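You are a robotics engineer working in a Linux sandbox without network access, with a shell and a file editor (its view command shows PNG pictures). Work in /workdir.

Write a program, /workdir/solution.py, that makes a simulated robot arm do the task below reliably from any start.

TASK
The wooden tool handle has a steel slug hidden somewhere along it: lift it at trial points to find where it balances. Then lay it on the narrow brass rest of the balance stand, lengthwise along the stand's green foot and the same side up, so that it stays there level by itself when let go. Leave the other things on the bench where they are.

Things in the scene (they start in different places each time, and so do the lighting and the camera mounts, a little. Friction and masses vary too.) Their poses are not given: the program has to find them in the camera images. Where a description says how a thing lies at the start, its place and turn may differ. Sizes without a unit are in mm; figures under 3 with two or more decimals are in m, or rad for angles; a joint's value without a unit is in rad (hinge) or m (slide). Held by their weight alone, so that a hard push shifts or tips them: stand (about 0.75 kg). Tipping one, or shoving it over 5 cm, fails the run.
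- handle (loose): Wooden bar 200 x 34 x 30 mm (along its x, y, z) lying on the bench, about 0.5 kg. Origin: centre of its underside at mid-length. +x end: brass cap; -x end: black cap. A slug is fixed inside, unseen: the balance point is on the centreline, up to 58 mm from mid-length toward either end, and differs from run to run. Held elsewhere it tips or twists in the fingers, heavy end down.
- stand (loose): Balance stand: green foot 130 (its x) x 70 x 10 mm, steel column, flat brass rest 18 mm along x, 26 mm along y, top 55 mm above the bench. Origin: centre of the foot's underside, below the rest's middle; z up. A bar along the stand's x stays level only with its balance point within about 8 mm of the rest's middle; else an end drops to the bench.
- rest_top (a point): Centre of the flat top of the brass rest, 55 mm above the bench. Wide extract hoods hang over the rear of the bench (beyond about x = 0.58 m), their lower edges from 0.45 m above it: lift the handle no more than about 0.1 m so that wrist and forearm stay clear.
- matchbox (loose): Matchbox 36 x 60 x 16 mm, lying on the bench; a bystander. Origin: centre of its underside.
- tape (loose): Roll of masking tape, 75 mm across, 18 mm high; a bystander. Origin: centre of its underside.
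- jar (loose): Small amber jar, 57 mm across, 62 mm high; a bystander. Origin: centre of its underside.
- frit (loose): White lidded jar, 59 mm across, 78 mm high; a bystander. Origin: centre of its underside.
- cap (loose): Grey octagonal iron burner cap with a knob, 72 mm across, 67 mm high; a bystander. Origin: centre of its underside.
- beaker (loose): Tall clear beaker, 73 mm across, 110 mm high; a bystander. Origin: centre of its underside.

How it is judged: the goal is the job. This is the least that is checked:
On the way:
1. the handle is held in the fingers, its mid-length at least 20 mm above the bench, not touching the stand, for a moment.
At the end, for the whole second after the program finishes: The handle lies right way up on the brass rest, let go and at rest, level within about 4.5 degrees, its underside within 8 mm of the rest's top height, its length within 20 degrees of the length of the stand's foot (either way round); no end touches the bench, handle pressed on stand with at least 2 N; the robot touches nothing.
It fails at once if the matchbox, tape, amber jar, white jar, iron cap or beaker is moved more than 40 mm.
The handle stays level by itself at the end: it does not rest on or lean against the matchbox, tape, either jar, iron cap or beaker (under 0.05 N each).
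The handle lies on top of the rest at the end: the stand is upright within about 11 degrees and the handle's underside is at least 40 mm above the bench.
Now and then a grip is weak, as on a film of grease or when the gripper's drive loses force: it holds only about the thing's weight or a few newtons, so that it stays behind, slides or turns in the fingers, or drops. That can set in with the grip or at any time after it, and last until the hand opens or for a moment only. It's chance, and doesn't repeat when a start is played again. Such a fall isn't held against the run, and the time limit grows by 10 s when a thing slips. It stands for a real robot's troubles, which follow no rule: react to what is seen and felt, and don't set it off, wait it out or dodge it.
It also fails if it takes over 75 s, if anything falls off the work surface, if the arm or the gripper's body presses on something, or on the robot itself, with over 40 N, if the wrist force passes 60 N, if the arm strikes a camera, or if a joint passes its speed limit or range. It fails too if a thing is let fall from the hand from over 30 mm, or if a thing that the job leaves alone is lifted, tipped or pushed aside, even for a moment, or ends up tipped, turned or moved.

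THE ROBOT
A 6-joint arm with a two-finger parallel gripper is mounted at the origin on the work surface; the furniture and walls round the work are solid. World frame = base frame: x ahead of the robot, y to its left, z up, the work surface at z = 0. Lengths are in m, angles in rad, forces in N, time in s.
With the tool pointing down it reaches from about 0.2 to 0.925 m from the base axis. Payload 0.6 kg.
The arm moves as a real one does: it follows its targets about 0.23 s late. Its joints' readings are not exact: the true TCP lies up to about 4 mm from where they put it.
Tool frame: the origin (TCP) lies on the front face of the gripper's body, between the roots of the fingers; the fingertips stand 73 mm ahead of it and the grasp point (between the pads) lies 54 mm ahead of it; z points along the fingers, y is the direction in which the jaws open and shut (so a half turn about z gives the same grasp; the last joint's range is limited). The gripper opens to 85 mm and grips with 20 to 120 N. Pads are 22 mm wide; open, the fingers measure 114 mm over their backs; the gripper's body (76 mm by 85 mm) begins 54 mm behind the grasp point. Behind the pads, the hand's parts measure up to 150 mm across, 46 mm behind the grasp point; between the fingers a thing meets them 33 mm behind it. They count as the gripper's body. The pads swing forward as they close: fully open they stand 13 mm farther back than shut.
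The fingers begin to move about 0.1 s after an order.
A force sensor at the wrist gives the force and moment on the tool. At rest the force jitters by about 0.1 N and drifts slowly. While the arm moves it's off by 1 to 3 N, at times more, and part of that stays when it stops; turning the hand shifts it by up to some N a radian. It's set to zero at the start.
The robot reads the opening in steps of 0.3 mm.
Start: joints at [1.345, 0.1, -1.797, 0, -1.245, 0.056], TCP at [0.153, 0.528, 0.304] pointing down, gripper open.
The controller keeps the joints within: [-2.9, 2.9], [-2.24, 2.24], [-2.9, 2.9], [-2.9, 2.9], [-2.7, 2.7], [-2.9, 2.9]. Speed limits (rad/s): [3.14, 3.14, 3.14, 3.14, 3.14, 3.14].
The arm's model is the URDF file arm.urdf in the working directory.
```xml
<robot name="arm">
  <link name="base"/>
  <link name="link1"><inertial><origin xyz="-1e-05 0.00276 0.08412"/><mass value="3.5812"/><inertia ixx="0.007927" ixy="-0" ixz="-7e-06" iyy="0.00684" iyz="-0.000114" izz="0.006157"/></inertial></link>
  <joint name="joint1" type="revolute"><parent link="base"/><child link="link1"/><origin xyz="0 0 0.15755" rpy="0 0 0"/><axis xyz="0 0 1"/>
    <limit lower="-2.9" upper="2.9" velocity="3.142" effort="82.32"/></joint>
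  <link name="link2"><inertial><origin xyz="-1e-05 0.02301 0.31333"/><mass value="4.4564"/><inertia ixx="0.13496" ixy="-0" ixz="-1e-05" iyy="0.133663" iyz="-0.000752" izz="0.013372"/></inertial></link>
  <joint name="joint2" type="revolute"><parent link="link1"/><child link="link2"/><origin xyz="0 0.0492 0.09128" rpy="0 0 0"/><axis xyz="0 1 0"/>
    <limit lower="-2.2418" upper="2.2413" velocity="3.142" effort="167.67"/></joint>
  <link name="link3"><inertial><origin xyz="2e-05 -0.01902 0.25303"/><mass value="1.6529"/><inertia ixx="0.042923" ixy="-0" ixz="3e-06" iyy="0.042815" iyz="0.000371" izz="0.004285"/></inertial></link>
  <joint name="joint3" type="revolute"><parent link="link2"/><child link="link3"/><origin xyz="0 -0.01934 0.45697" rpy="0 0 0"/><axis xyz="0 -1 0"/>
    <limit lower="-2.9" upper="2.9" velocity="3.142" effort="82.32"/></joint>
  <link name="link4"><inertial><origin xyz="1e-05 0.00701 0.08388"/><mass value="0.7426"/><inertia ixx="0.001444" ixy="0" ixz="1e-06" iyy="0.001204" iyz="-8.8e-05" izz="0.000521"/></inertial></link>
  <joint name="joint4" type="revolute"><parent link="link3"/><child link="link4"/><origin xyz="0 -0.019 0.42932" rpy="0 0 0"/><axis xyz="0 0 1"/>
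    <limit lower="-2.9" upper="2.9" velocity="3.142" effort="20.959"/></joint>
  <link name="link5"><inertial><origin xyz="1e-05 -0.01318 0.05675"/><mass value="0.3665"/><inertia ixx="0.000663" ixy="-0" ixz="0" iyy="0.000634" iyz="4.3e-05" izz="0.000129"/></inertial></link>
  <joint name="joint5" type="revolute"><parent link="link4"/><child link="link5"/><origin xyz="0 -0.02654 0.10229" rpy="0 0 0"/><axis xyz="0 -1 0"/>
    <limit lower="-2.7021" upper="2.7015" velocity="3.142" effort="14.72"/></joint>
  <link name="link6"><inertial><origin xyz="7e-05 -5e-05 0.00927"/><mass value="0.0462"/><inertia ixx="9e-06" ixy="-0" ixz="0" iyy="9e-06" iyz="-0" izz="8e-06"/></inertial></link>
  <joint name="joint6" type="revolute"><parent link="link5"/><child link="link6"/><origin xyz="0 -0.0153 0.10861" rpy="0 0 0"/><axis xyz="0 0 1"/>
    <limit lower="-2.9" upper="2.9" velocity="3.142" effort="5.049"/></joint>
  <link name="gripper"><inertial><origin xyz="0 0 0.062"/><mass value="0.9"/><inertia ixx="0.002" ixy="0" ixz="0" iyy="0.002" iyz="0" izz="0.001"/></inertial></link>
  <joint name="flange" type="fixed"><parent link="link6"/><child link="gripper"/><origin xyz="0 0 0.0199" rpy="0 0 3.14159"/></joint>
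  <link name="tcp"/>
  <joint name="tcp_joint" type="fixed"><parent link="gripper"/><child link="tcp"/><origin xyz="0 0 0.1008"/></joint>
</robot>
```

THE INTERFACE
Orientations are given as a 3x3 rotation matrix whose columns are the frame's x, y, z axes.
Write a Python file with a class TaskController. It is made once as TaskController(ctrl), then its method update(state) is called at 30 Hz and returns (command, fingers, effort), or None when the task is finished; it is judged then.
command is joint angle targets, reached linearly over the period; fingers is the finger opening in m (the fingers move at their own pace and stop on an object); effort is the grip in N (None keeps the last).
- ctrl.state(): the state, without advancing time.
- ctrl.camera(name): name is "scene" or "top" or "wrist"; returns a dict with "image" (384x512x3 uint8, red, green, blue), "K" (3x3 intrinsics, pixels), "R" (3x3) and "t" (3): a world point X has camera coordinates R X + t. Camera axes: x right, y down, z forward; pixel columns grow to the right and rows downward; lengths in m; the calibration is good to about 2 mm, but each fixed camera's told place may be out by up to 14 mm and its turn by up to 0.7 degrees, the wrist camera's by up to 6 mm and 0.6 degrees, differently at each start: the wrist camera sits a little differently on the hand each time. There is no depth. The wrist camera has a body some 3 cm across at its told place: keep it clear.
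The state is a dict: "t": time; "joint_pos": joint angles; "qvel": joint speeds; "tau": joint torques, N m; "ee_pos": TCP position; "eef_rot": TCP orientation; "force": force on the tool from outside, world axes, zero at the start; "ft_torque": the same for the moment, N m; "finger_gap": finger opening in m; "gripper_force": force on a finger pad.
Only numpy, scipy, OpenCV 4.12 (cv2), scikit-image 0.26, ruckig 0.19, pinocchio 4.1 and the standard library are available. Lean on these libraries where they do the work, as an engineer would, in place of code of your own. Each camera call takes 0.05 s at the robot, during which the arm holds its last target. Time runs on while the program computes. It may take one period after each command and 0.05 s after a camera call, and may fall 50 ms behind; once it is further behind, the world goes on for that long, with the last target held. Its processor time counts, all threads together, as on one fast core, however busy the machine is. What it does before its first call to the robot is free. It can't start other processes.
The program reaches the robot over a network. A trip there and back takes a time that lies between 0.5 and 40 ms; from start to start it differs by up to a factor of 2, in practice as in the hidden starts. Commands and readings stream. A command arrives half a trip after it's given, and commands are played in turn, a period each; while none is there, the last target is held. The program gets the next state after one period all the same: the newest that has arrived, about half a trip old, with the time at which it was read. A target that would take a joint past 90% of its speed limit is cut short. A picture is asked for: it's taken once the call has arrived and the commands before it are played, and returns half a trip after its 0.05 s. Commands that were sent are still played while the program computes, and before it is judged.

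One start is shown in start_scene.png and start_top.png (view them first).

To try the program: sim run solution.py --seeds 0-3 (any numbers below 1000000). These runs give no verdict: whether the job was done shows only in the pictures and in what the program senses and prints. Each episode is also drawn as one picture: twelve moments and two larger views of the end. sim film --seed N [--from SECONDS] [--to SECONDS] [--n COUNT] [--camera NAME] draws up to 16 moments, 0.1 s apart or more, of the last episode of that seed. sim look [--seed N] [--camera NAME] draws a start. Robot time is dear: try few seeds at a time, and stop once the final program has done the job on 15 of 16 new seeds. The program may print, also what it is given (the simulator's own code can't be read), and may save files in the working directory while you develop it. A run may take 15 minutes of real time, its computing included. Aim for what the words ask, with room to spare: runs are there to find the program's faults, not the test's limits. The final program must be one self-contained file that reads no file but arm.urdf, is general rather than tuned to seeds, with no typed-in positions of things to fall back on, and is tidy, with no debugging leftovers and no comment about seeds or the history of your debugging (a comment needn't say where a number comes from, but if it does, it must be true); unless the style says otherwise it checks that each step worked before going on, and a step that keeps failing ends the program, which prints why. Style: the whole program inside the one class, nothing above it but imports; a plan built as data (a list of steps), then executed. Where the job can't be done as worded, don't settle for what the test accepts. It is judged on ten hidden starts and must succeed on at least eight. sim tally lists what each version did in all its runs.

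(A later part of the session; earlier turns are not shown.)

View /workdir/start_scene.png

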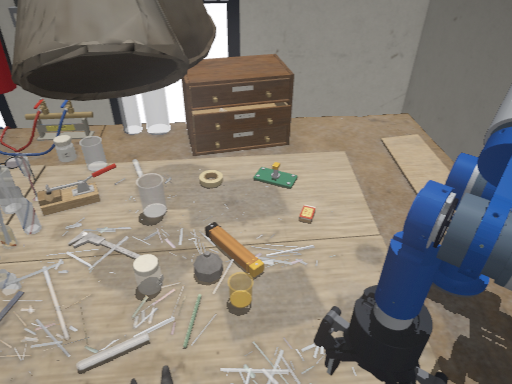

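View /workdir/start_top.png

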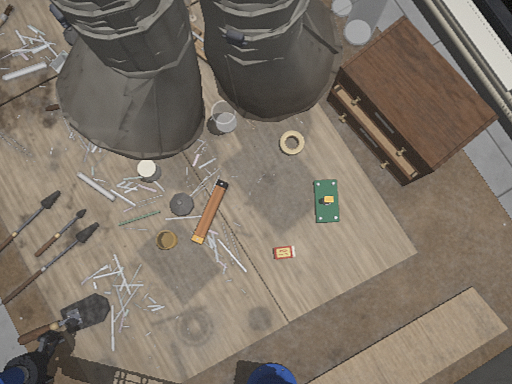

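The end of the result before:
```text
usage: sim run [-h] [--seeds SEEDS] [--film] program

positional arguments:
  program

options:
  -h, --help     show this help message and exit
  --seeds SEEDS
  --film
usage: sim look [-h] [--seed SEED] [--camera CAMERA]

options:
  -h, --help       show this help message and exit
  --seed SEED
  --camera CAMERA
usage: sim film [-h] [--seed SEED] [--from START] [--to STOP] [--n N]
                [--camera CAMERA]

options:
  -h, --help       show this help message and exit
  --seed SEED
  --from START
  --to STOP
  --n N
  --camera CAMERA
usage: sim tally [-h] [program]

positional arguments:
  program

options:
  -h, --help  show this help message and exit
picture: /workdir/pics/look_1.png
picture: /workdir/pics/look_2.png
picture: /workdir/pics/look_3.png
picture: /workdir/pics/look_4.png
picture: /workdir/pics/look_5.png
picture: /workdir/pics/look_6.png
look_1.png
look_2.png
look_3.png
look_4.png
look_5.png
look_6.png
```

```bash
cd /workdir; python3 -c "
import cv2,numpy as np
im=[cv2.imread(f'pics/look_{i}.png') for i in range(1,7)]
print(im[0].shape)
cv2.imwrite('m.png',np.vstack([np.hstack(im[:3]),np.hstack(im[3:])]))
"; sim look --seed 0 --camera wrist;  sim look --seed 0
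```

View /workdir/m.png

```text
(384, 512, 3)
picture: /workdir/pics/look_7.png
picture: /workdir/pics/look_8.png
```

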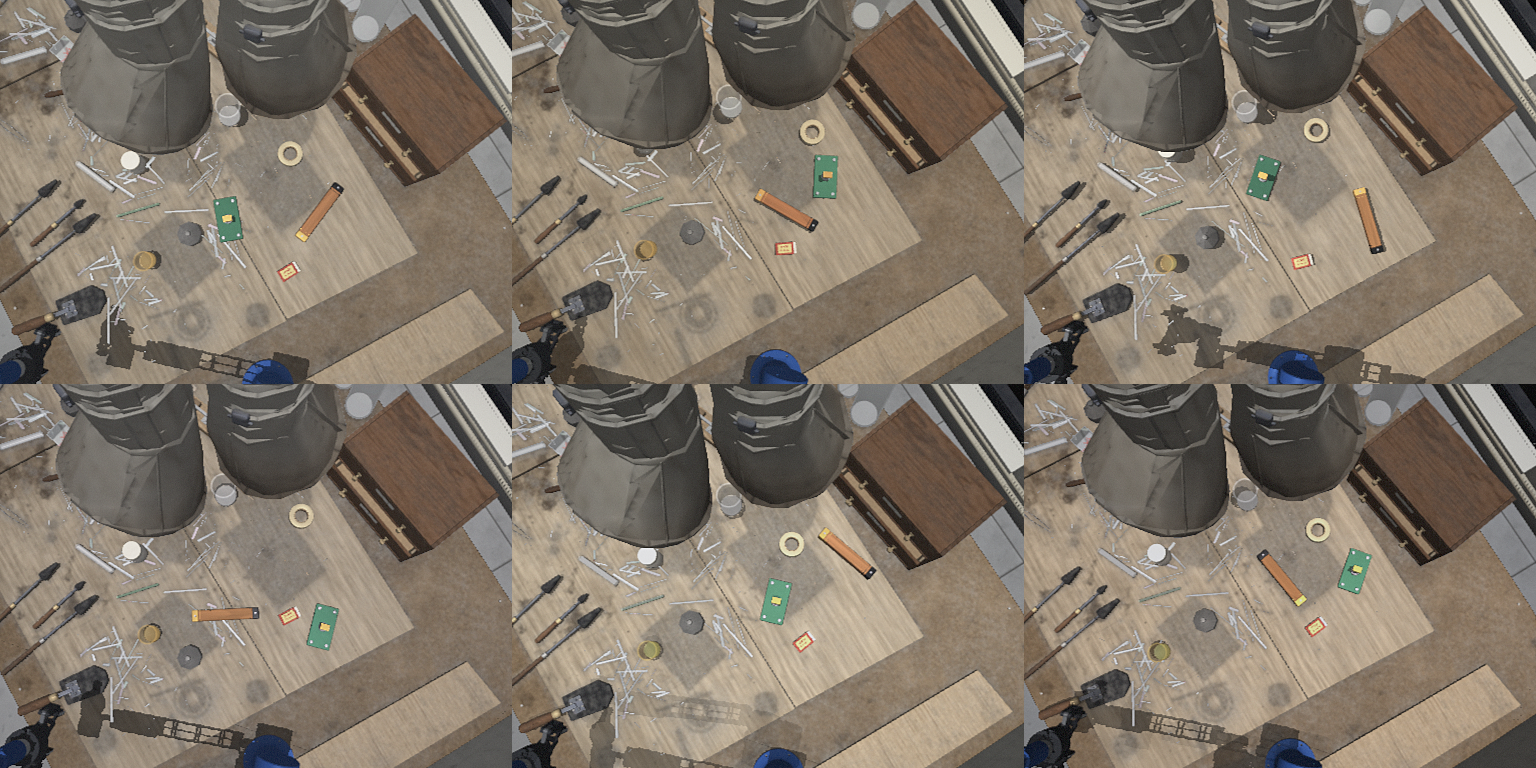

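```bash
cd /workdir; mkdir -p d; cat > probe0.py <<'E'
import numpy as np, pickle
class TaskController:
    def __init__(s, ctrl):
        s.c=ctrl; s.n=0
        d={n:ctrl.camera(n) for n in ("scene","top","wrist")}
        st=ctrl.state(); d['st']=st
        np.set_printoptions(precision=4,suppress=True)
        print(st)
        for n in ("scene","top","wrist"):
            c=d[n]; print(n,c['K'],c['R'],-c['R'].T@c['t'], list(c))
        c=d['wrist']; Re=np.array(st['eef_rot'])
        print(Re.T@c['R'].T, Re.T@(-c['R'].T@c['t']-st['ee_pos']))
        pickle.dump(d,open('d/p0.pkl','wb'))
    def update(s,st): return None
E
sim run probe0.py --seeds 0; ls d pics
```

View /workdir/pics/look_7.png

```text
seed 0: ran (1.48 s)
  peaks (forces smoothed over 0.04 s; joint_speed as a share of its limit): {'wrist_N': 0.02, 'joint_speed': 0.0}
  printed:
    {'t': 0.1833, 'joint_pos': array([ 1.3454,  0.0998, -1.7971,  0.0001, -1.2447,  0.0564]), 'qvel': array([ 0.0005,  0.0001,  0.    , -0.0016, -0.0015,  0.    ]), 'tau': array([ -0.0034, -19.1465,  14.7458,  -0.4799,  -0.0452,  -0.056 ]), 'ee_pos': array([0.1529, 0.5283, 0.3039]), 'eef_rot': array([[ 0.2781,  0.9606, -0.0001],
           [ 0.9606, -0.2781, -0.    ],
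           [-0.0001, -0.0001, -1.    ]]), 'force': array([0.0318, 0.0576, 0.0154]), 'ft_torque': array([-0.0003, -0.0091, -0.0038]), 'gripper_force': 0.0, 'finger_gap': 0.085324}
    scene [[394.9938   0.     249.9818]
     [  0.     394.9938 192.5463]
     [  0.       0.       1.    ]] [[-0.9128 -0.408  -0.0186]
     [-0.2381  0.5686 -0.7874]
     [ 0.3318 -0.7143 -0.6162]] [0.1678 0.7815 0.723 ] ['image', 'K', 'R', 't']
    top [[454.7518   0.     252.9822]
     [  0.     454.7518 190.6902]
     [  0.       0.       1.    ]] [[-0.003  -1.      0.0012]
     [-0.9939  0.0029 -0.1104]
     [ 0.1104 -0.0015 -0.9939]] [0.4219 0.0473 1.3735] ['image', 'K', 'R', 't']
    wrist [[424.8039   0.     260.1099]
     [  0.     424.8039 192.0039]
     [  0.       0.       1.    ]] [[ 0.961  -0.2766 -0.0005]
     [-0.2619 -0.9106  0.3197]
     [-0.0889 -0.3071 -0.9475]] [0.1692 0.6095 0.3746] ['image', 'K', 'R', 't']
    [[ 0.0016 -0.9475 -0.3197]
     [ 1.      0.0017  0.0001]
     [ 0.0005 -0.3197  0.9475]] [ 0.0825 -0.0069 -0.0707]
1 run
d:
p0.pkl

pics:
look_1.png
look_2.png
look_3.png
look_4.png
look_5.png
look_6.png
look_7.png
look_8.png
```

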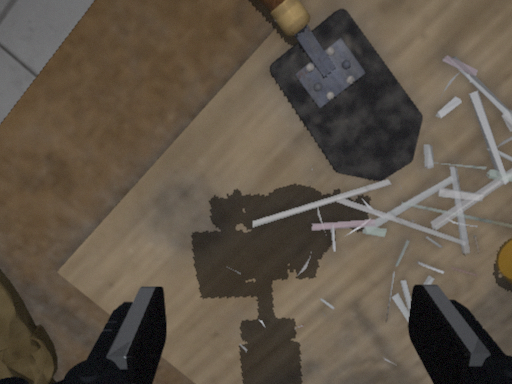

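```bash
cd /workdir; mkdir -p tops; for i in 1 2 3 4 5 6; do cp pics/look_$i.png tops/$((i-1)).png; done; time (for s in $(seq 6 41); do p=$(sim look --seed $s --camera top | sed 's/picture: //'); cp $p tops/$s.png; done); python3 -c "
import cv2,numpy as np
im=[cv2.imread(f'tops/{i}.png')[70:320,110:430] for i in range(6,42)]
cv2.imwrite('m.png',np.vstack([np.hstack(im[i*6:i*6+6]) for i in range(6)]))
"
```

View /workdir/m.png

```text

real	0m54.427s
user	0m0.840s
sys	0m0.237s
```

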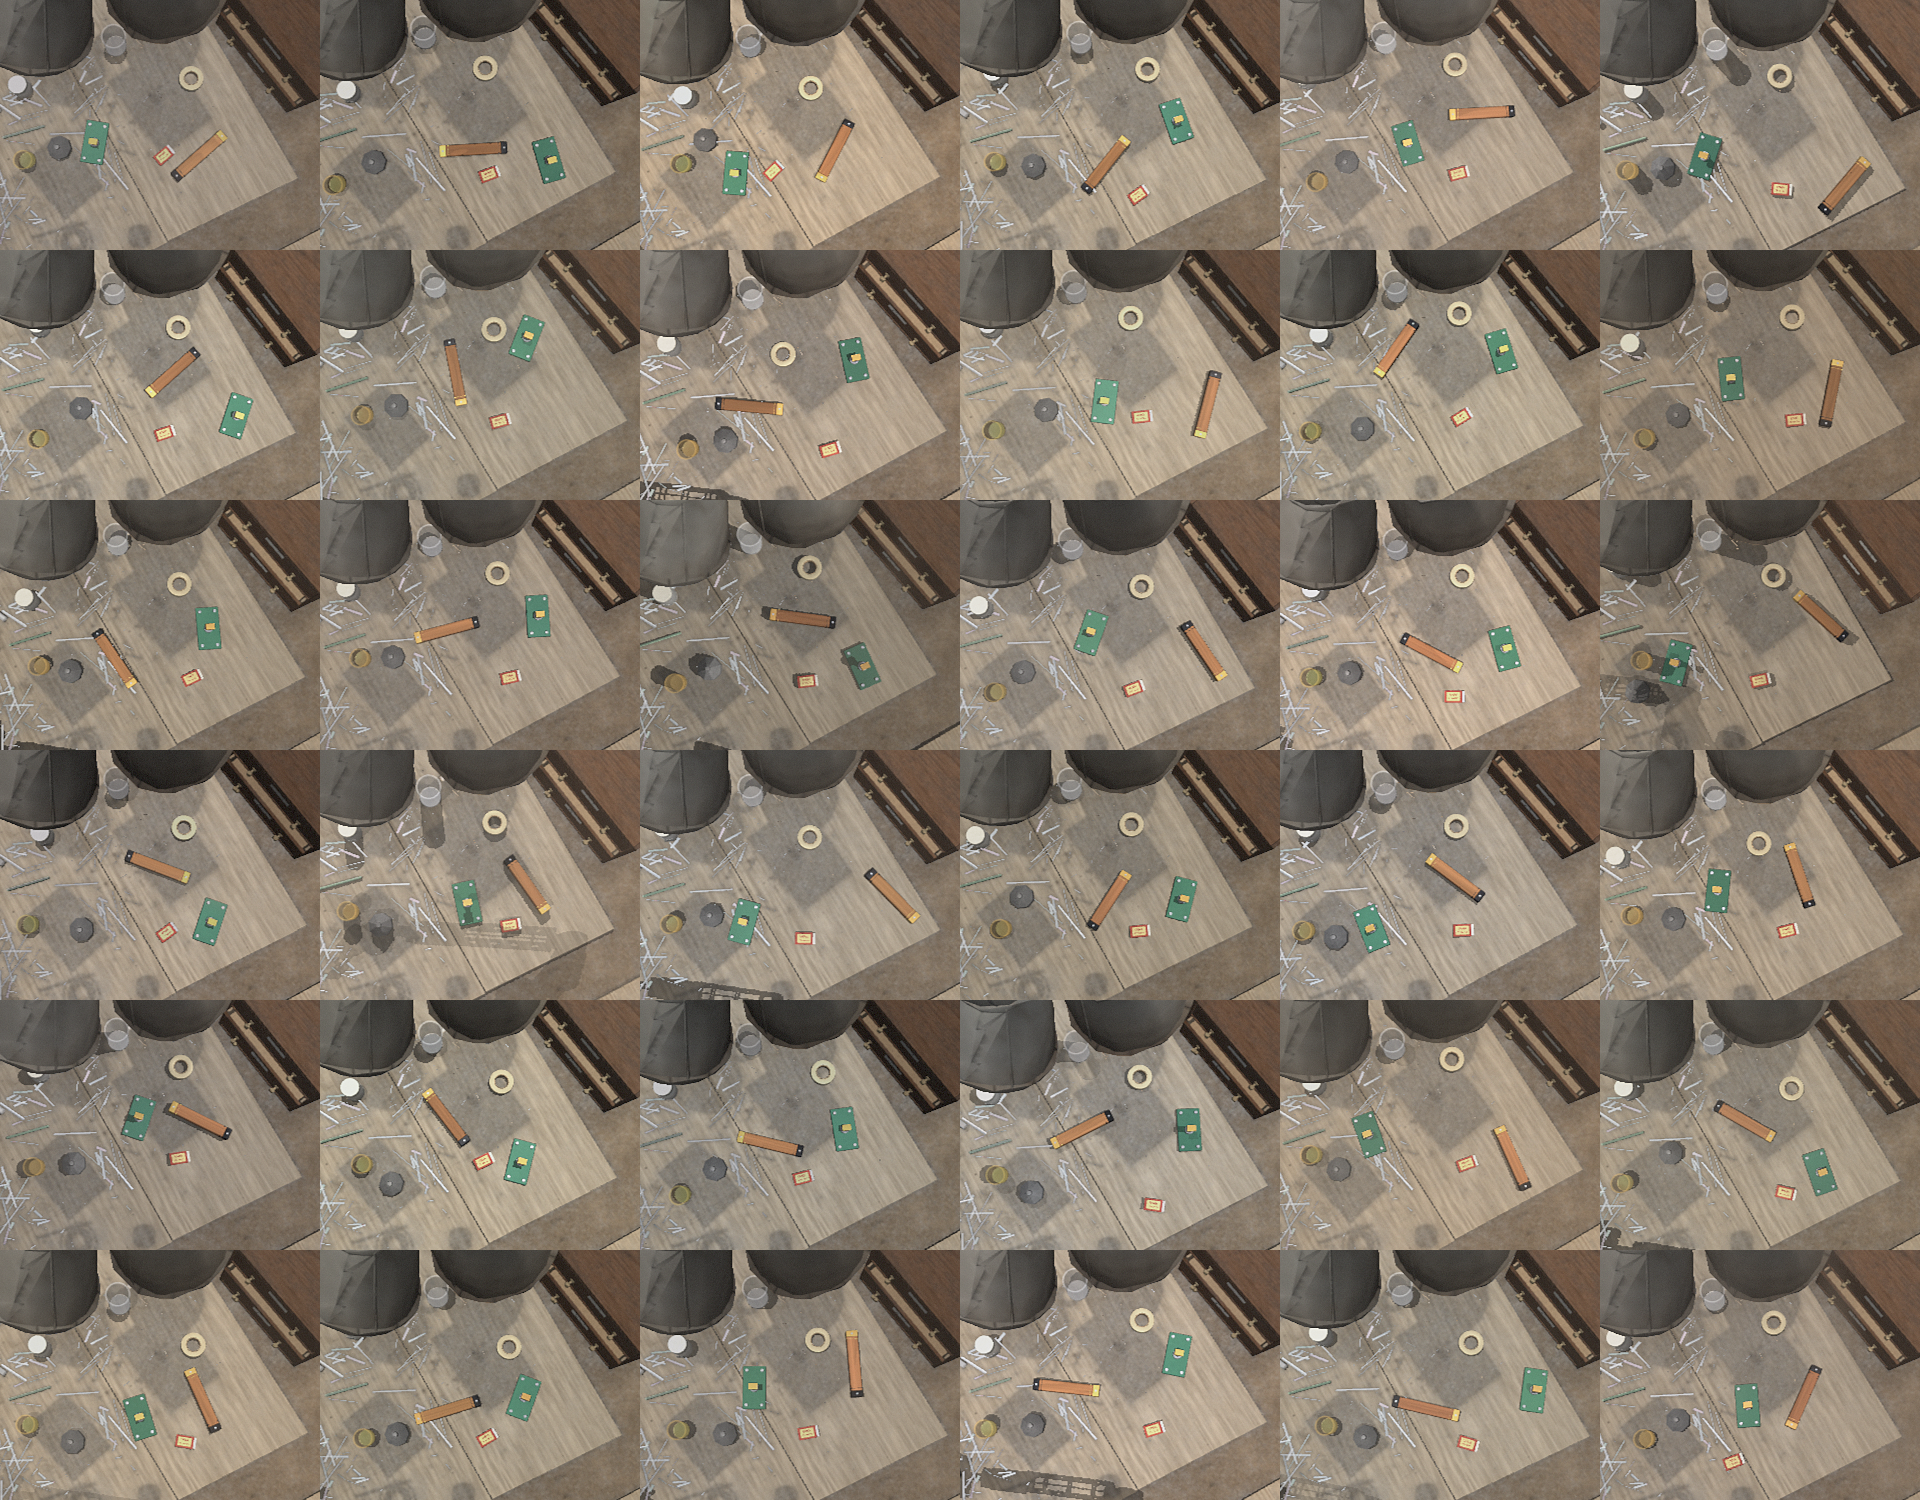

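```bash
cd /workdir; cat > col.py <<'E'
import cv2,numpy as np
out=[]
for i in [0,3,8,11,20,23,25,30,34,13,4,37]:
    im=cv2.imread(f'tops/{i}.png')[70:320,110:430]
    hsv=cv2.cvtColor(im,cv2.COLOR_BGR2HSV)
    H,S,V=[hsv[...,k].astype(int) for k in range(3)]
    o=im//2
    o[(H>=5)&(H<=16)&(S>115)&(V>60)]=(0,0,255)
    o[(H>=17)&(H<=35)&(S>110)&(V>80)]=(0,255,255)
    o[(H>=55)&(H<=95)&(S>60)]=(0,255,0)
    out.append(o)
cv2.imwrite('m.png',np.vstack([np.hstack(out[i*4:i*4+4]) for i in range(3)]))
E
python3 col.py
```

View /workdir/m.png

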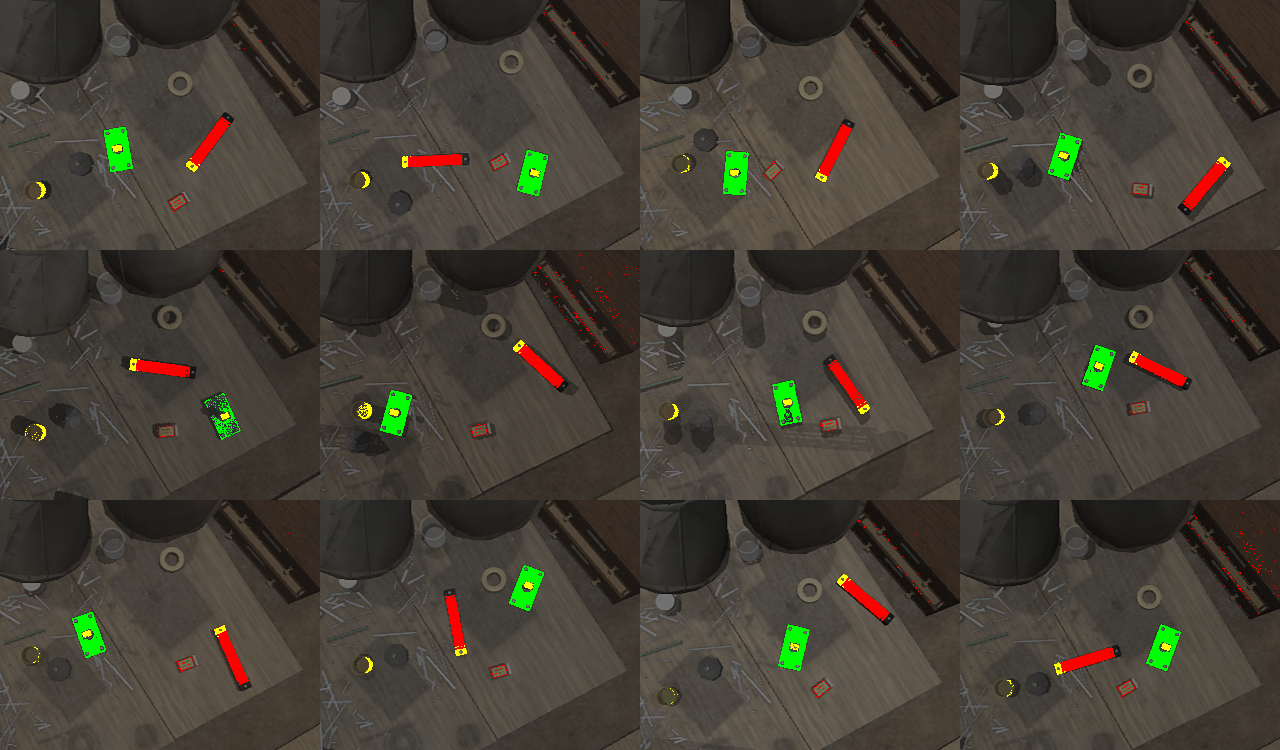

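```bash
cd /workdir; cat > probe1.py <<'E'
import numpy as np, pickle, cv2, pinocchio as pin
from ruckig import Ruckig, InputParameter, Trajectory
class TaskController:
    def __init__(s, ctrl):
        s.c=ctrl; s.m=pin.buildModelFromUrdf('arm.urdf'); s.d=s.m.createData(); s.f=s.m.getFrameId('tcp')
        s.st=ctrl.state(); s.q=np.array(s.st['joint_pos']); s.p=np.r_[s.st['ee_pos'],s.q[0]-s.q[5]]
        s.g=0.085; s.e=60; s.log=[]; s.pics=[]; s.tag=''; s.gen=s.run()
    def ik(s,p):
        c,n=np.cos(p[3]),np.sin(p[3]); T=pin.SE3(np.array([[c,n,0],[n,-c,0],[0,0,-1.]]),p[:3].copy()); q=s.q.copy()
        for _ in range(20):
            pin.framesForwardKinematics(s.m,s.d,q); e=pin.log(s.d.oMf[s.f].actInv(T)).vector
            if np.abs(e).max()<1e-6: break
            q+=np.linalg.solve(pin.computeFrameJacobian(s.m,s.d,q,s.f),e)
        return q
    def move(s,p,v=0.3):
        p=np.array(p,float); i=InputParameter(4); i.current_position=s.p; i.target_position=p
        i.max_velocity=[v,v,v,1.6]; i.max_acceleration=[.8,.8,.8,4]; i.max_jerk=[5,5,5,25]
        t=Trajectory(4); Ruckig(4).calculate(i,t)
        for k in range(1,int(t.duration*30)+2):
            s.p=np.array(t.at_time(min(k/30,t.duration))[0]); s.q=s.ik(s.p); yield
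    def wait(s,t,tag=''):
        s.tag=tag
        for _ in range(int(t*30)): yield
        s.tag=''
    def snap(s,tag,n='wrist'):
        c=s.c.camera(n); c['st']=s.c.state(); c['tag']=tag; c['p']=s.p.copy(); s.pics.append(c); return c
    def rect(s,c,kind):
        hsv=cv2.cvtColor(c['image'],cv2.COLOR_RGB2HSV)
        m=cv2.inRange(hsv,(5,115,50),(16,255,255)) if kind=='h' else cv2.inRange(hsv,(50,45,20),(100,255,255))
        m=cv2.morphologyEx(m,cv2.MORPH_OPEN,np.ones((3,3)))
        k=max(cv2.findContours(m,0,1)[0],key=cv2.contourArea)[:,0]
        o=-c['R'].T@c['t']; r=np.c_[k,np.ones(len(k))]@np.linalg.inv(c['K']).T@c['R']
        z=0.028 if kind=='h' else 0.01
        P=(o+r*((z-o[2])/r[:,2:]))[:,:2]
        (x,y),(w,h),a=cv2.minAreaRect((P*1000).astype('f4')); a=np.radians(a)+(np.pi/2 if h>w else 0)
        b=np.arctan2(y,x); a=b+(a-b+np.pi/2)%np.pi-np.pi/2
        print(kind,x,y,w,h,a); return x/1000,y/1000,a
    def run(s):
        c=s.snap('top','top'); s.snap('scene','scene'); h=s.rect(c,'h'); t=s.rect(c,'s')
        yield from s.move([0.42,0.1,0.26,0.3])
        for da in (1.57,-1.57,0):
            yield from s.move([t[0],t[1],0.17,t[2]+da]); yield from s.wait(.7); s.rect(s.snap('stand'),'s')
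        for da in (1.3*(-1 if h[2]>0 else 1),0):
            yield from s.move([h[0],h[1],0.17,h[2]+da]); yield from s.wait(.7); hh=s.rect(s.snap('handle'),'h')
        s.g=.056
        for off in (0,.03,-.03):
            x,y,a=hh[0]+off*np.cos(hh[2]),hh[1]+off*np.sin(hh[2]),hh[2]
            yield from s.move([x,y,s.p[2],a]); yield from s.move([x,y,.083,a],.1); yield from s.wait(1,'open'); s.snap('open')
            s.g=0; yield from s.wait(1.2,'shut'); s.snap('shut')
            yield from s.move([x,y,.091,a],.03); yield from s.wait(1.5,'up8'); s.snap('up8')
            yield from s.move([x,y,.113,a],.1); yield from s.wait(1.5,'up30'); s.snap('up30')
            if off==0:
                yield from s.move([x-.03,y,.163,a],.2); yield from s.wait(1.5,'up80')
                yield from s.move([x,y,.113,a],.2); yield from s.wait(1.5,'up30')
            yield from s.move([x,y,.091,a],.1); yield from s.wait(1.2,'up8')
            yield from s.move([x,y,.0835,a],.015); yield from s.wait(1,'down')
            s.g=.056; yield from s.wait(1.2,'rel')
        yield from s.move([x,y,.17,a],.1)
    def update(s,st):
        s.st=st; s.log.append(dict(st,tag=s.tag,p=s.p.copy()))
        try: next(s.gen)
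        except StopIteration:
            import time; pickle.dump((s.log,s.pics),open('d/p1_%03d.pkl'%int(s.pics[0]['t'][0]*1e5%1000),'wb')); return None
        return s.q,s.g,s.e
E
sim run probe1.py --seeds 0-1; ls -t d
```

```text
seed 0: ran (57.36 s)
  peaks (forces smoothed over 0.04 s; joint_speed as a share of its limit): {'wrist_N': 6.92, 'joint_speed': 0.48}
  printed:
    h 509.4345703125 -151.6402587890625 33.64682388305664 160.80828857421875 -0.6523277934723766
    s 489.19671630859375 120.66951751708984 129.2957305908203 69.30145263671875 0.1709132065800678
    s 486.4712219238281 116.54156494140625 131.28616333007812 71.52066802978516 0.1873902008891446
    s 481.9570007324219 123.27250671386719 131.12881469726562 71.78828430175781 0.19155055785455288
    s 480.5002746582031 117.42737579345703 132.06240844726562 70.4188461303711 0.18621025407867164
    h 505.4984436035156 -155.35305786132812 41.87274932861328 167.19459533691406 -0.6396603345893609
    h 500.39947509765625 -152.2882080078125 34.659210205078125 166.5970001220703 -0.6399257851710142
seed 1: ran (56.87 s)
  peaks (forces smoothed over 0.04 s; joint_speed as a share of its limit): {'wrist_N': 7.16, 'joint_speed': 0.63}
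  printed:
    h 470.7162780761719 -23.251739501953125 161.77098083496094 33.59177780151367 1.0350842961364268
    s 570.3158569335938 -141.24490356445312 68.7064437866211 127.15084838867188 -0.032494426882547556
    s 579.4655151367188 -166.37466430664062 71.99923706054688 130.7733154296875 -0.07153983057252589
    s 586.7449340820312 -160.93887329101562 70.83615112304688 130.9031982421875 -0.06872407035198513
    s 579.939208984375 -160.12872314453125 70.31026458740234 130.8662872314453 -0.07015685101844737
    h 482.5623779296875 -39.654884338378906 166.7968292236328 38.93700408935547 1.0352800384765475
    h 475.72021484375 -47.79460144042969 159.10606384277344 34.9849853515625 1.034876236676264
seed 0 drawn, picture: /workdir/pics/film_3_0.png
seed 1 drawn, picture: /workdir/pics/film_3_1.png
2 run
p1_688.pkl
p1_786.pkl
p0.pkl
```

```bash
cd /workdir; cat > an1.py <<'E'
import pickle,numpy as np,cv2,glob,itertools
np.set_printoptions(precision=4,suppress=True,linewidth=200)
for j,f in enumerate(['d/p1_786.pkl','d/p1_688.pkl']):
    log,pics=pickle.load(open(f,'rb')); print(f)
    for tag,g in itertools.groupby(log,key=lambda s:s['tag']):
        g=list(g)
        if not tag: continue
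        g=g[-15:]; R=g[-1]['eef_rot']
        F=np.array([R.T@s['force'] for s in g]); M=np.array([R.T@s['ft_torque'] for s in g])
        print('%5.1f %5s'%(g[-1]['t'],tag),F.mean(0),M.mean(0),'sd',F.std(0)[2].round(3),M.std(0)[1].round(4),'gap %.4f %.1f'%(g[-1]['finger_gap'],g[-1]['gripper_force']),(g[-1]['ee_pos']-g[-1]['p'][:3])*1000,g[-1]['tau'][3:])
    ims=[cv2.putText(p['image'][...,::-1].copy(),p['tag'],(5,20),0,.7,(0,0,255),2) for p in pics[2:14]]
    cv2.imwrite(f'm{j}.png',np.vstack([np.hstack(ims[i*4:i*4+4]) for i in range(3)]))
E
python3 an1.py; python3 -c "import matplotlib; print(matplotlib.__version__)"
```

View /workdir/m0.png

View /workdir/pics/film_3_0.png

```text
d/p1_786.pkl
 16.4  open [-0.1402 -0.3003 -0.0306] [-0.0029 -0.0016 -0.0027] sd 0.045 0.0043 gap 0.0561 0.0 [ 0.0087 -0.0105  0.0207] [-0.3469  0.1359 -0.069 ]
 17.7  shut [-0.6129 -0.8728 -4.5967] [-0.0093 -0.1153 -0.0073] sd 0.679 0.0053 gap 0.0329 64.0 [ 0.6081 -0.0685  0.4101] [-0.3422 -0.0126  0.0156]
 19.7   up8 [-0.1209  0.1676  5.4984] [-0.0071  0.2315  0.0032] sd 0.035 0.0028 gap 0.0329 62.7 [-0.0058 -0.0079 -0.0041] [-0.6097 -0.3009  0.1271]
 21.8  up30 [-0.1846  0.1987  5.2814] [-0.0071  0.2352  0.004 ] sd 0.05 0.0034 gap 0.0329 62.7 [-0.0063 -0.0078 -0.0048] [-1.0054 -0.2982 -0.0078]
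 24.1  up80 [ 0.329  -0.0173  5.2699] [-0.009   0.2354 -0.0012] sd 0.041 0.0035 gap 0.0329 62.7 [-0.0018 -0.0302  0.0005] [-0.8524 -0.2422 -0.0887]
 26.3  up30 [0.2952 0.0111 5.2878] [-0.0054  0.2361 -0.0007] sd 0.043 0.0024 gap 0.0329 62.7 [0.003  0.0165 0.0018] [-0.607  -0.0015  0.0338]
 28.0   up8 [ 0.0018 -0.0023  5.4355] [-0.005   0.2323 -0.0002] sd 0.062 0.0034 gap 0.0329 62.7 [0.0079 0.0144 0.0072] [-0.4638  0.0645  0.0786]
 29.6  down [ 0.3876 -0.2509  3.8635] [0.0268 0.1138 0.0229] sd 0.183 0.0045 gap 0.0329 62.9 [0.115  0.0135 0.0958] [-0.3166  0.1372 -0.0396]
 30.8   rel [ 0.2588 -0.0307  0.0527] [-0.0033 -0.0023 -0.0025] sd 0.047 0.0035 gap 0.0561 0.0 [ 0.2247 -0.0026  0.1556] [-0.1028  0.0709 -0.0219]
 32.6  open [-0.0341 -0.3242 -0.0148] [-0.0044 -0.003  -0.0044] sd 0.055 0.0025 gap 0.0561 0.0 [-0.0457 -0.0006 -0.0008] [-0.1305  0.1054  0.0544]
 33.8  shut [-0.4886 -0.7719 -1.2875] [ 0.0522 -0.1269  0.0268] sd 0.04 0.0049 gap 0.0329 64.6 [0.5018 0.0383 0.3378] [-0.1193  0.1868  0.0349]
 35.8   up8 [ 0.0129 -0.071   5.2871] [-0.005   0.3972  0.0011] sd 0.032 0.0036 gap 0.0329 63.9 [ 0.0018  0.0364 -0.0002] [-1.0453 -0.3409 -0.1052]
 37.9  up30 [-0.0444  0.158   5.3733] [-0.0084  0.3924  0.0016] sd 0.05 0.0046 gap 0.0329 63.9 [-0.001   0.0376 -0.0027] [-1.1015 -0.4015 -0.0463]
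 39.7   up8 [ 0.1957 -0.038   5.0784] [-0.0047  0.4019 -0.0011] sd 0.04 0.0039 gap 0.0329 63.9 [0.0141 0.0092 0.0134] [-0.5875 -0.1004  0.128 ]
 41.3  down [ 0.4204 -0.3008  2.6243] [0.041  0.1423 0.0378] sd 0.138 0.0129 gap 0.0329 64.2 [ 0.1384 -0.0491  0.1038] [-0.1933  0.0459 -0.0221]
 42.5   rel [ 0.1255 -0.0195 -0.3645] [-0.0042  0.0033 -0.0011] sd 0.037 0.0034 gap 0.0561 0.0 [ 0.1634 -0.0277  0.1166] [-0.0475  0.0651 -0.0868]
 44.4  open [ 0.0624  0.1874 -0.0516] [-0.0038 -0.0023  0.0043] sd 0.06 0.0041 gap 0.0561 0.0 [0.0057 0.0047 0.0019] [-0.0883  0.1325 -0.0848]
 45.7  shut [ 0.0467 -0.3921 -2.5786] [-0.0187 -0.0241 -0.0084] sd 0.046 0.005 gap 0.0329 60.8 [ 0.4165 -0.0876  0.4462] [-0.039   0.0579  0.1059]
 47.7   up8 [-0.0446  0.03    5.2841] [-0.01    0.0715  0.0007] sd 0.06 0.0038 gap 0.0329 59.9 [-0.0062 -0.0404  0.0013] [-0.8526 -0.1935  0.0527]
 49.8  up30 [-0.0152  0.0895  5.2581] [-0.0114  0.0723  0.0014] sd 0.04 0.004 gap 0.0329 59.9 [-0.0078 -0.0403 -0.0019] [-0.888  -0.1706 -0.0267]
 51.6   up8 [0.0557 0.1121 5.0115] [-0.0111  0.0779  0.0019] sd 0.047 0.0031 gap 0.0329 59.9 [0.0099 0.012  0.0071] [-0.6236  0.0639 -0.043 ]
 53.2  down [ 0.0456 -0.0731  4.8178] [-0.0071  0.0663  0.0005] sd 0.139 0.0033 gap 0.0329 59.9 [0.0435 0.0116 0.0446] [-0.4177  0.1703 -0.0678]
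 54.4   rel [-0.0834 -0.1892 -0.2823] [-0.0038 -0.0004 -0.0042] sd 0.033 0.0054 gap 0.0561 0.0 [ 0.1883 -0.0072  0.1345] [-0.1496  0.0625 -0.0399]
d/p1_688.pkl
 16.9  open [ 0.6434  0.4226 -0.0072] [-0.018   0.028   0.0061] sd 0.043 0.0032 gap 0.0561 0.0 [ 0.0072 -0.0035  0.0197] [-0.2999  0.1643 -0.0514]
 18.2  shut [-0.0451  0.3139 -3.9619] [ 0.1408 -0.1658 -0.0101] sd 0.555 0.0243 gap 0.0329 63.6 [ 0.4751 -0.1838  0.4207] [-0.2761  0.1142 -0.0037]
 20.2   up8 [0.8128 0.3644 5.627 ] [-0.0188  0.2743  0.0088] sd 0.043 0.005 gap 0.0329 62.4 [-0.0176 -0.0453 -0.0029] [-0.0718 -0.3904  0.1206]
 22.3  up30 [0.6195 0.2765 5.5682] [-0.0138  0.2682  0.0059] sd 0.052 0.0049 gap 0.0329 62.4 [ 0.0127  0.0482 -0.002 ] [-0.3989 -0.3787 -0.0073]
 24.5  up80 [0.8383 0.4859 5.6958] [-0.0228  0.2728  0.0097] sd 0.051 0.004 gap 0.0329 62.4 [ 0.0029  0.0151 -0.0021] [-0.6846 -0.3956 -0.0728]
 26.7  up30 [0.7382 0.5844 5.1954] [-0.0233  0.2701  0.0083] sd 0.038 0.0043 gap 0.0329 62.4 [-0.0005 -0.0122  0.003 ] [-0.6368 -0.0157  0.0448]
 28.5   up8 [0.5142 0.5066 5.3693] [-0.0202  0.2638  0.0056] sd 0.065 0.0051 gap 0.0329 62.4 [ 0.003  -0.0114  0.0062] [-0.3742 -0.0941  0.0921]
 30.1  down [0.5322 0.589  4.0575] [-0.0351  0.0892 -0.007 ] sd 0.175 0.0105 gap 0.0329 62.7 [ 0.0688 -0.031   0.0813] [-0.2752  0.0914 -0.0211]
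 31.3   rel [ 0.8456  0.3576 -0.0647] [-0.0156  0.035   0.0076] sd 0.034 0.0045 gap 0.0561 0.0 [ 0.2026 -0.0532  0.1692] [-0.028   0.0703 -0.059 ]
 33.0  open [ 0.5795  0.4792 -0.0758] [-0.0191  0.0255  0.006 ] sd 0.048 0.0039 gap 0.0561 0.0 [-0.0036  0.0165 -0.0011] [-0.1484 -0.1512 -0.0656]
 34.3  shut [-0.048   0.6505 -0.944 ] [ 0.0181 -0.0972 -0.0168] sd 0.035 0.0037 gap 0.0329 64.7 [ 0.3599 -0.0901  0.3348] [-0.2879  0.0242 -0.0946]
 36.3   up8 [0.6738 0.6393 5.6234] [-0.0278  0.4327  0.0073] sd 0.049 0.0023 gap 0.0329 63.9 [-0.0116 -0.0324 -0.0003] [-0.7395 -0.5685  0.1293]
 38.4  up30 [0.996  0.6539 5.3982] [-0.0275  0.4438  0.0125] sd 0.038 0.0035 gap 0.0329 63.9 [-0.0142 -0.0578  0.0038] [-0.4058 -0.5172  0.0245]
 40.2   up8 [0.6107 0.2802 5.3313] [-0.0153  0.4294  0.0066] sd 0.054 0.0033 gap 0.0329 63.9 [-0.0106 -0.0576  0.0085] [-0.1073 -0.2503 -0.0038]
 41.8  down [0.578  0.6868 3.0476] [-0.0723  0.1294 -0.0327] sd 0.171 0.0049 gap 0.0329 64.2 [0.0973 0.0109 0.0925] [-0.2369  0.0284  0.0247]
 43.0   rel [0.6959 0.463  0.0425] [-0.0193  0.028   0.0071] sd 0.027 0.0023 gap 0.0561 0.0 [0.1418 0.0034 0.128 ] [-0.2695  0.0246  0.0044]
 44.9  open [0.7791 0.5407 0.1501] [-0.0255  0.0314  0.0086] sd 0.051 0.0024 gap 0.0561 0.0 [0.0109 0.0032 0.0029] [-0.4105  0.1553  0.034 ]
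 46.1  shut [ 0.6035  0.4969 -2.5691] [ 0.0859 -0.0335  0.0299] sd 0.126 0.0095 gap 0.0329 62.3 [ 0.2916 -0.0099  0.3738] [-0.3485  0.055  -0.1218]
 48.1   up8 [0.5839 0.3461 5.4963] [-0.0134  0.1019  0.007 ] sd 0.053 0.003 gap 0.0329 61.4 [ 0.0128  0.0503 -0.0013] [-0.2522 -0.2152 -0.0815]
 50.2  up30 [0.7176 0.3693 5.5077] [-0.0145  0.1042  0.0072] sd 0.052 0.0043 gap 0.0329 61.4 [ 0.      0.0226 -0.0053] [-0.232  -0.1976 -0.0202]
 52.0   up8 [0.69   0.4059 5.4827] [-0.0166  0.1048  0.0079] sd 0.044 0.0037 gap 0.0329 61.4 [-0.0053 -0.0166  0.0019] [-0.5015  0.0734 -0.0374]
 53.7  down [0.8484 0.3024 5.3455] [-0.0103  0.1099  0.0079] sd 0.045 0.0036 gap 0.0329 61.4 [-0.0087 -0.0179  0.0018] [-0.846   0.0888 -0.045 ]
 54.9   rel [ 0.8313  0.4121 -0.1838] [-0.0166  0.0343  0.009 ] sd 0.027 0.0035 gap 0.0561 0.0 [ 0.2846 -0.1811  0.2253] [-0.5653  0.0485 -0.0815]
Traceback (most recent call last):
  File "<string>", line 1, in <module>
    import matplotlib; print(matplotlib.__version__)
    ^^^^^^^^^^^^^^^^^
ModuleNotFoundError: No module named 'matplotlib'
```

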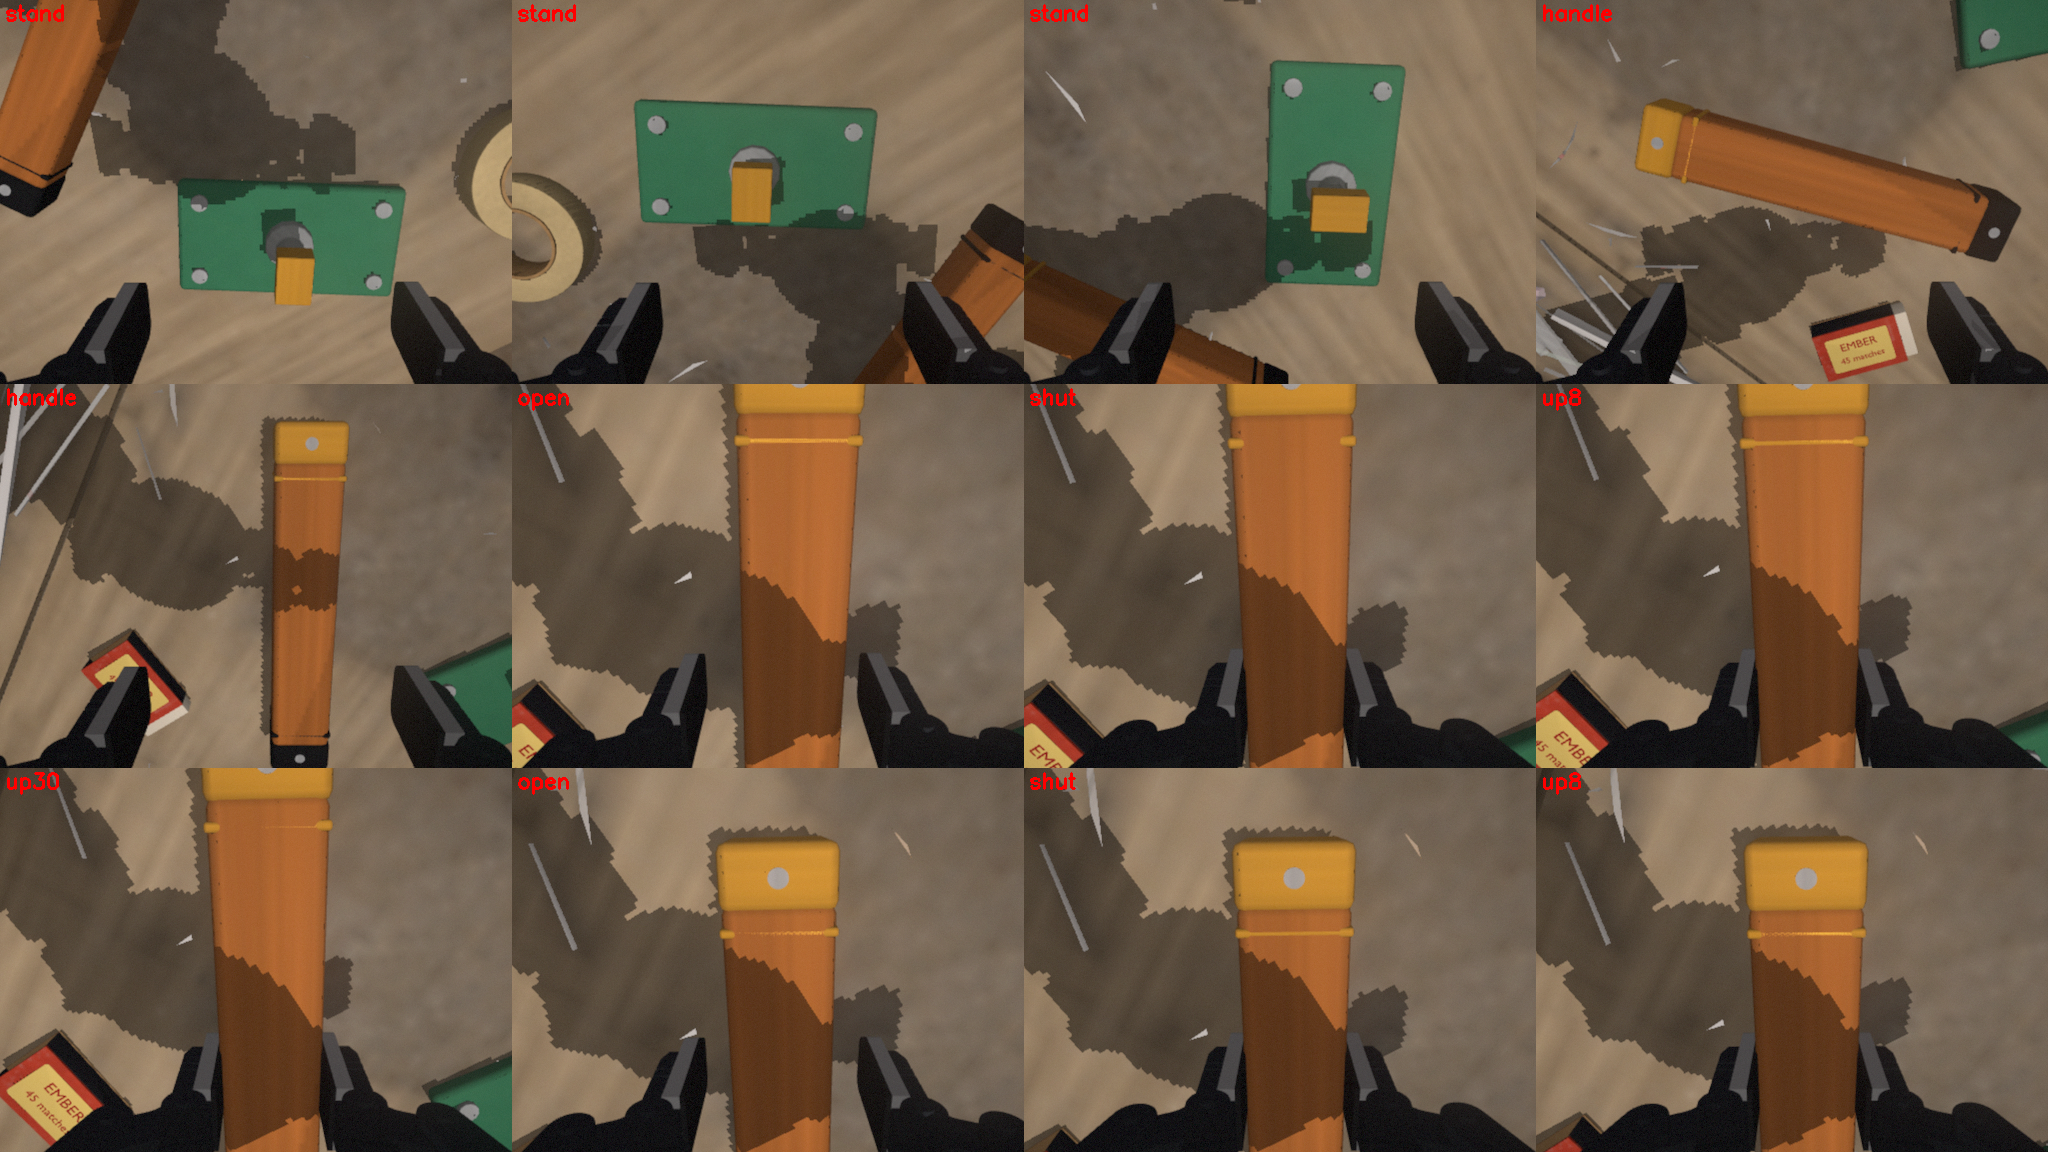

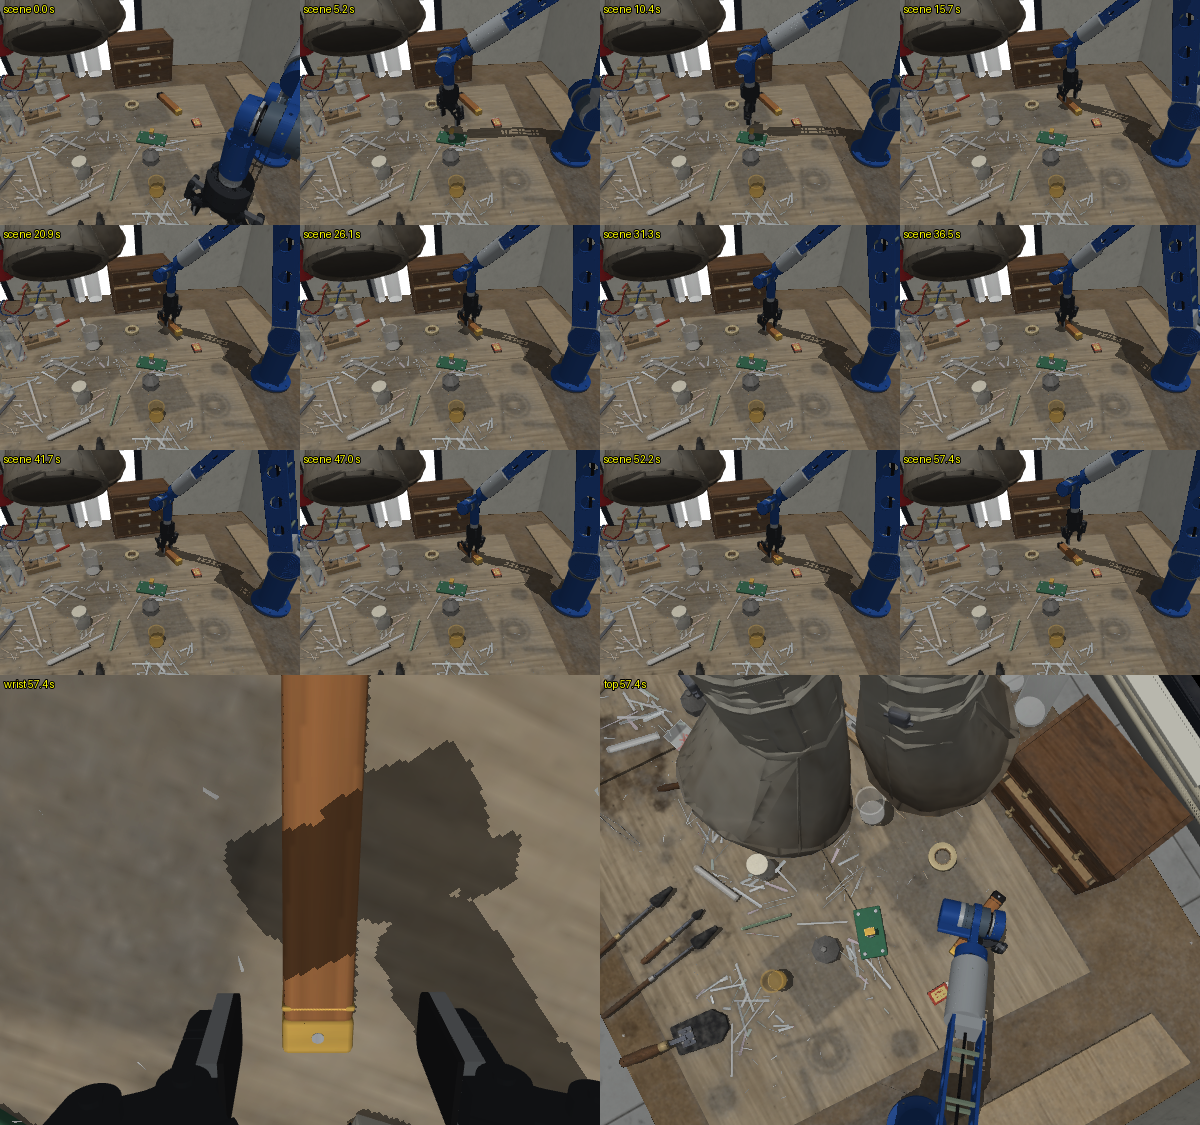

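```bash
cd /workdir; for s in $(seq 42 200); do p=$(sim look --seed $s --camera top | sed 's/picture: //'); mv $p tops/$s.png; done; cat > corr.py <<'E'
import cv2,numpy as np,pickle
c=pickle.load(open('d/p0.pkl','rb'))['top']
def toplane(k,z):
    o=-c['R'].T@c['t']; r=np.c_[k,np.ones(len(k))]@np.linalg.inv(c['K']).T@c['R']
    return (o+r*((z-o[2])/r[:,2:]))[:,:2]
out=[];S=[];Hs=[]
for i in range(201):
    im=cv2.imread(f'tops/{i}.png'); hsv=cv2.cvtColor(cv2.blur(im,(2,2)),cv2.COLOR_BGR2HSV)
    m=cv2.inRange(hsv,(50,45,20),(100,255,255)); m=cv2.morphologyEx(m,cv2.MORPH_OPEN,np.ones((3,3)))
    k=max(cv2.findContours(m,0,1)[0],key=cv2.contourArea)
    (x,y),(w,h),a=cv2.minAreaRect(k); a=a if h>w else a-90
    P=toplane(np.array([[x,y]]),.01)[0]; S.append([*P,a,max(w,h),min(w,h)])
    m=cv2.inRange(hsv,(5,115,50),(16,255,255)); m=cv2.morphologyEx(m,cv2.MORPH_OPEN,np.ones((5,5)))
    k=max(cv2.findContours(m,0,1)[0],key=cv2.contourArea); r=cv2.minAreaRect(k); Hs.append([*toplane(np.array([r[0]]),.03)[0],max(r[1]),min(r[1])])
    if P[1]>0.04 or P[0]>0.58:
        M=cv2.getRotationMatrix2D((x,y),a,1.3); M[:,2]+=np.array([60,100])-(x,y)
        o=cv2.warpAffine(im,M,(120,200)); cv2.rectangle(o,(53,100-70),(67,100+70),(0,0,255)); cv2.putText(o,str(i),(2,12),0,.4,(255,0,0)); out.append(o)
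np.set_printoptions(precision=3,suppress=True)
for A in (S,Hs): print(np.min(A,0),np.max(A,0))
out+= [out[0]*0]*(-len(out)%16)
cv2.imwrite('m.png',np.vstack([np.hstack(out[i:i+16]) for i in range(0,len(out),16)]))
E
python3 corr.py
```

View /workdir/m.png

```text
Traceback (most recent call last):
  File "/workdir/corr.py", line 14, in <module>
    k=max(cv2.findContours(m,0,1)[0],key=cv2.contourArea); r=cv2.minAreaRect(k); Hs.append([*toplane(np.array([r[0]]),.03)[0],max(r[1]),min(r[1])])
ValueError: max() iterable argument is empty
```

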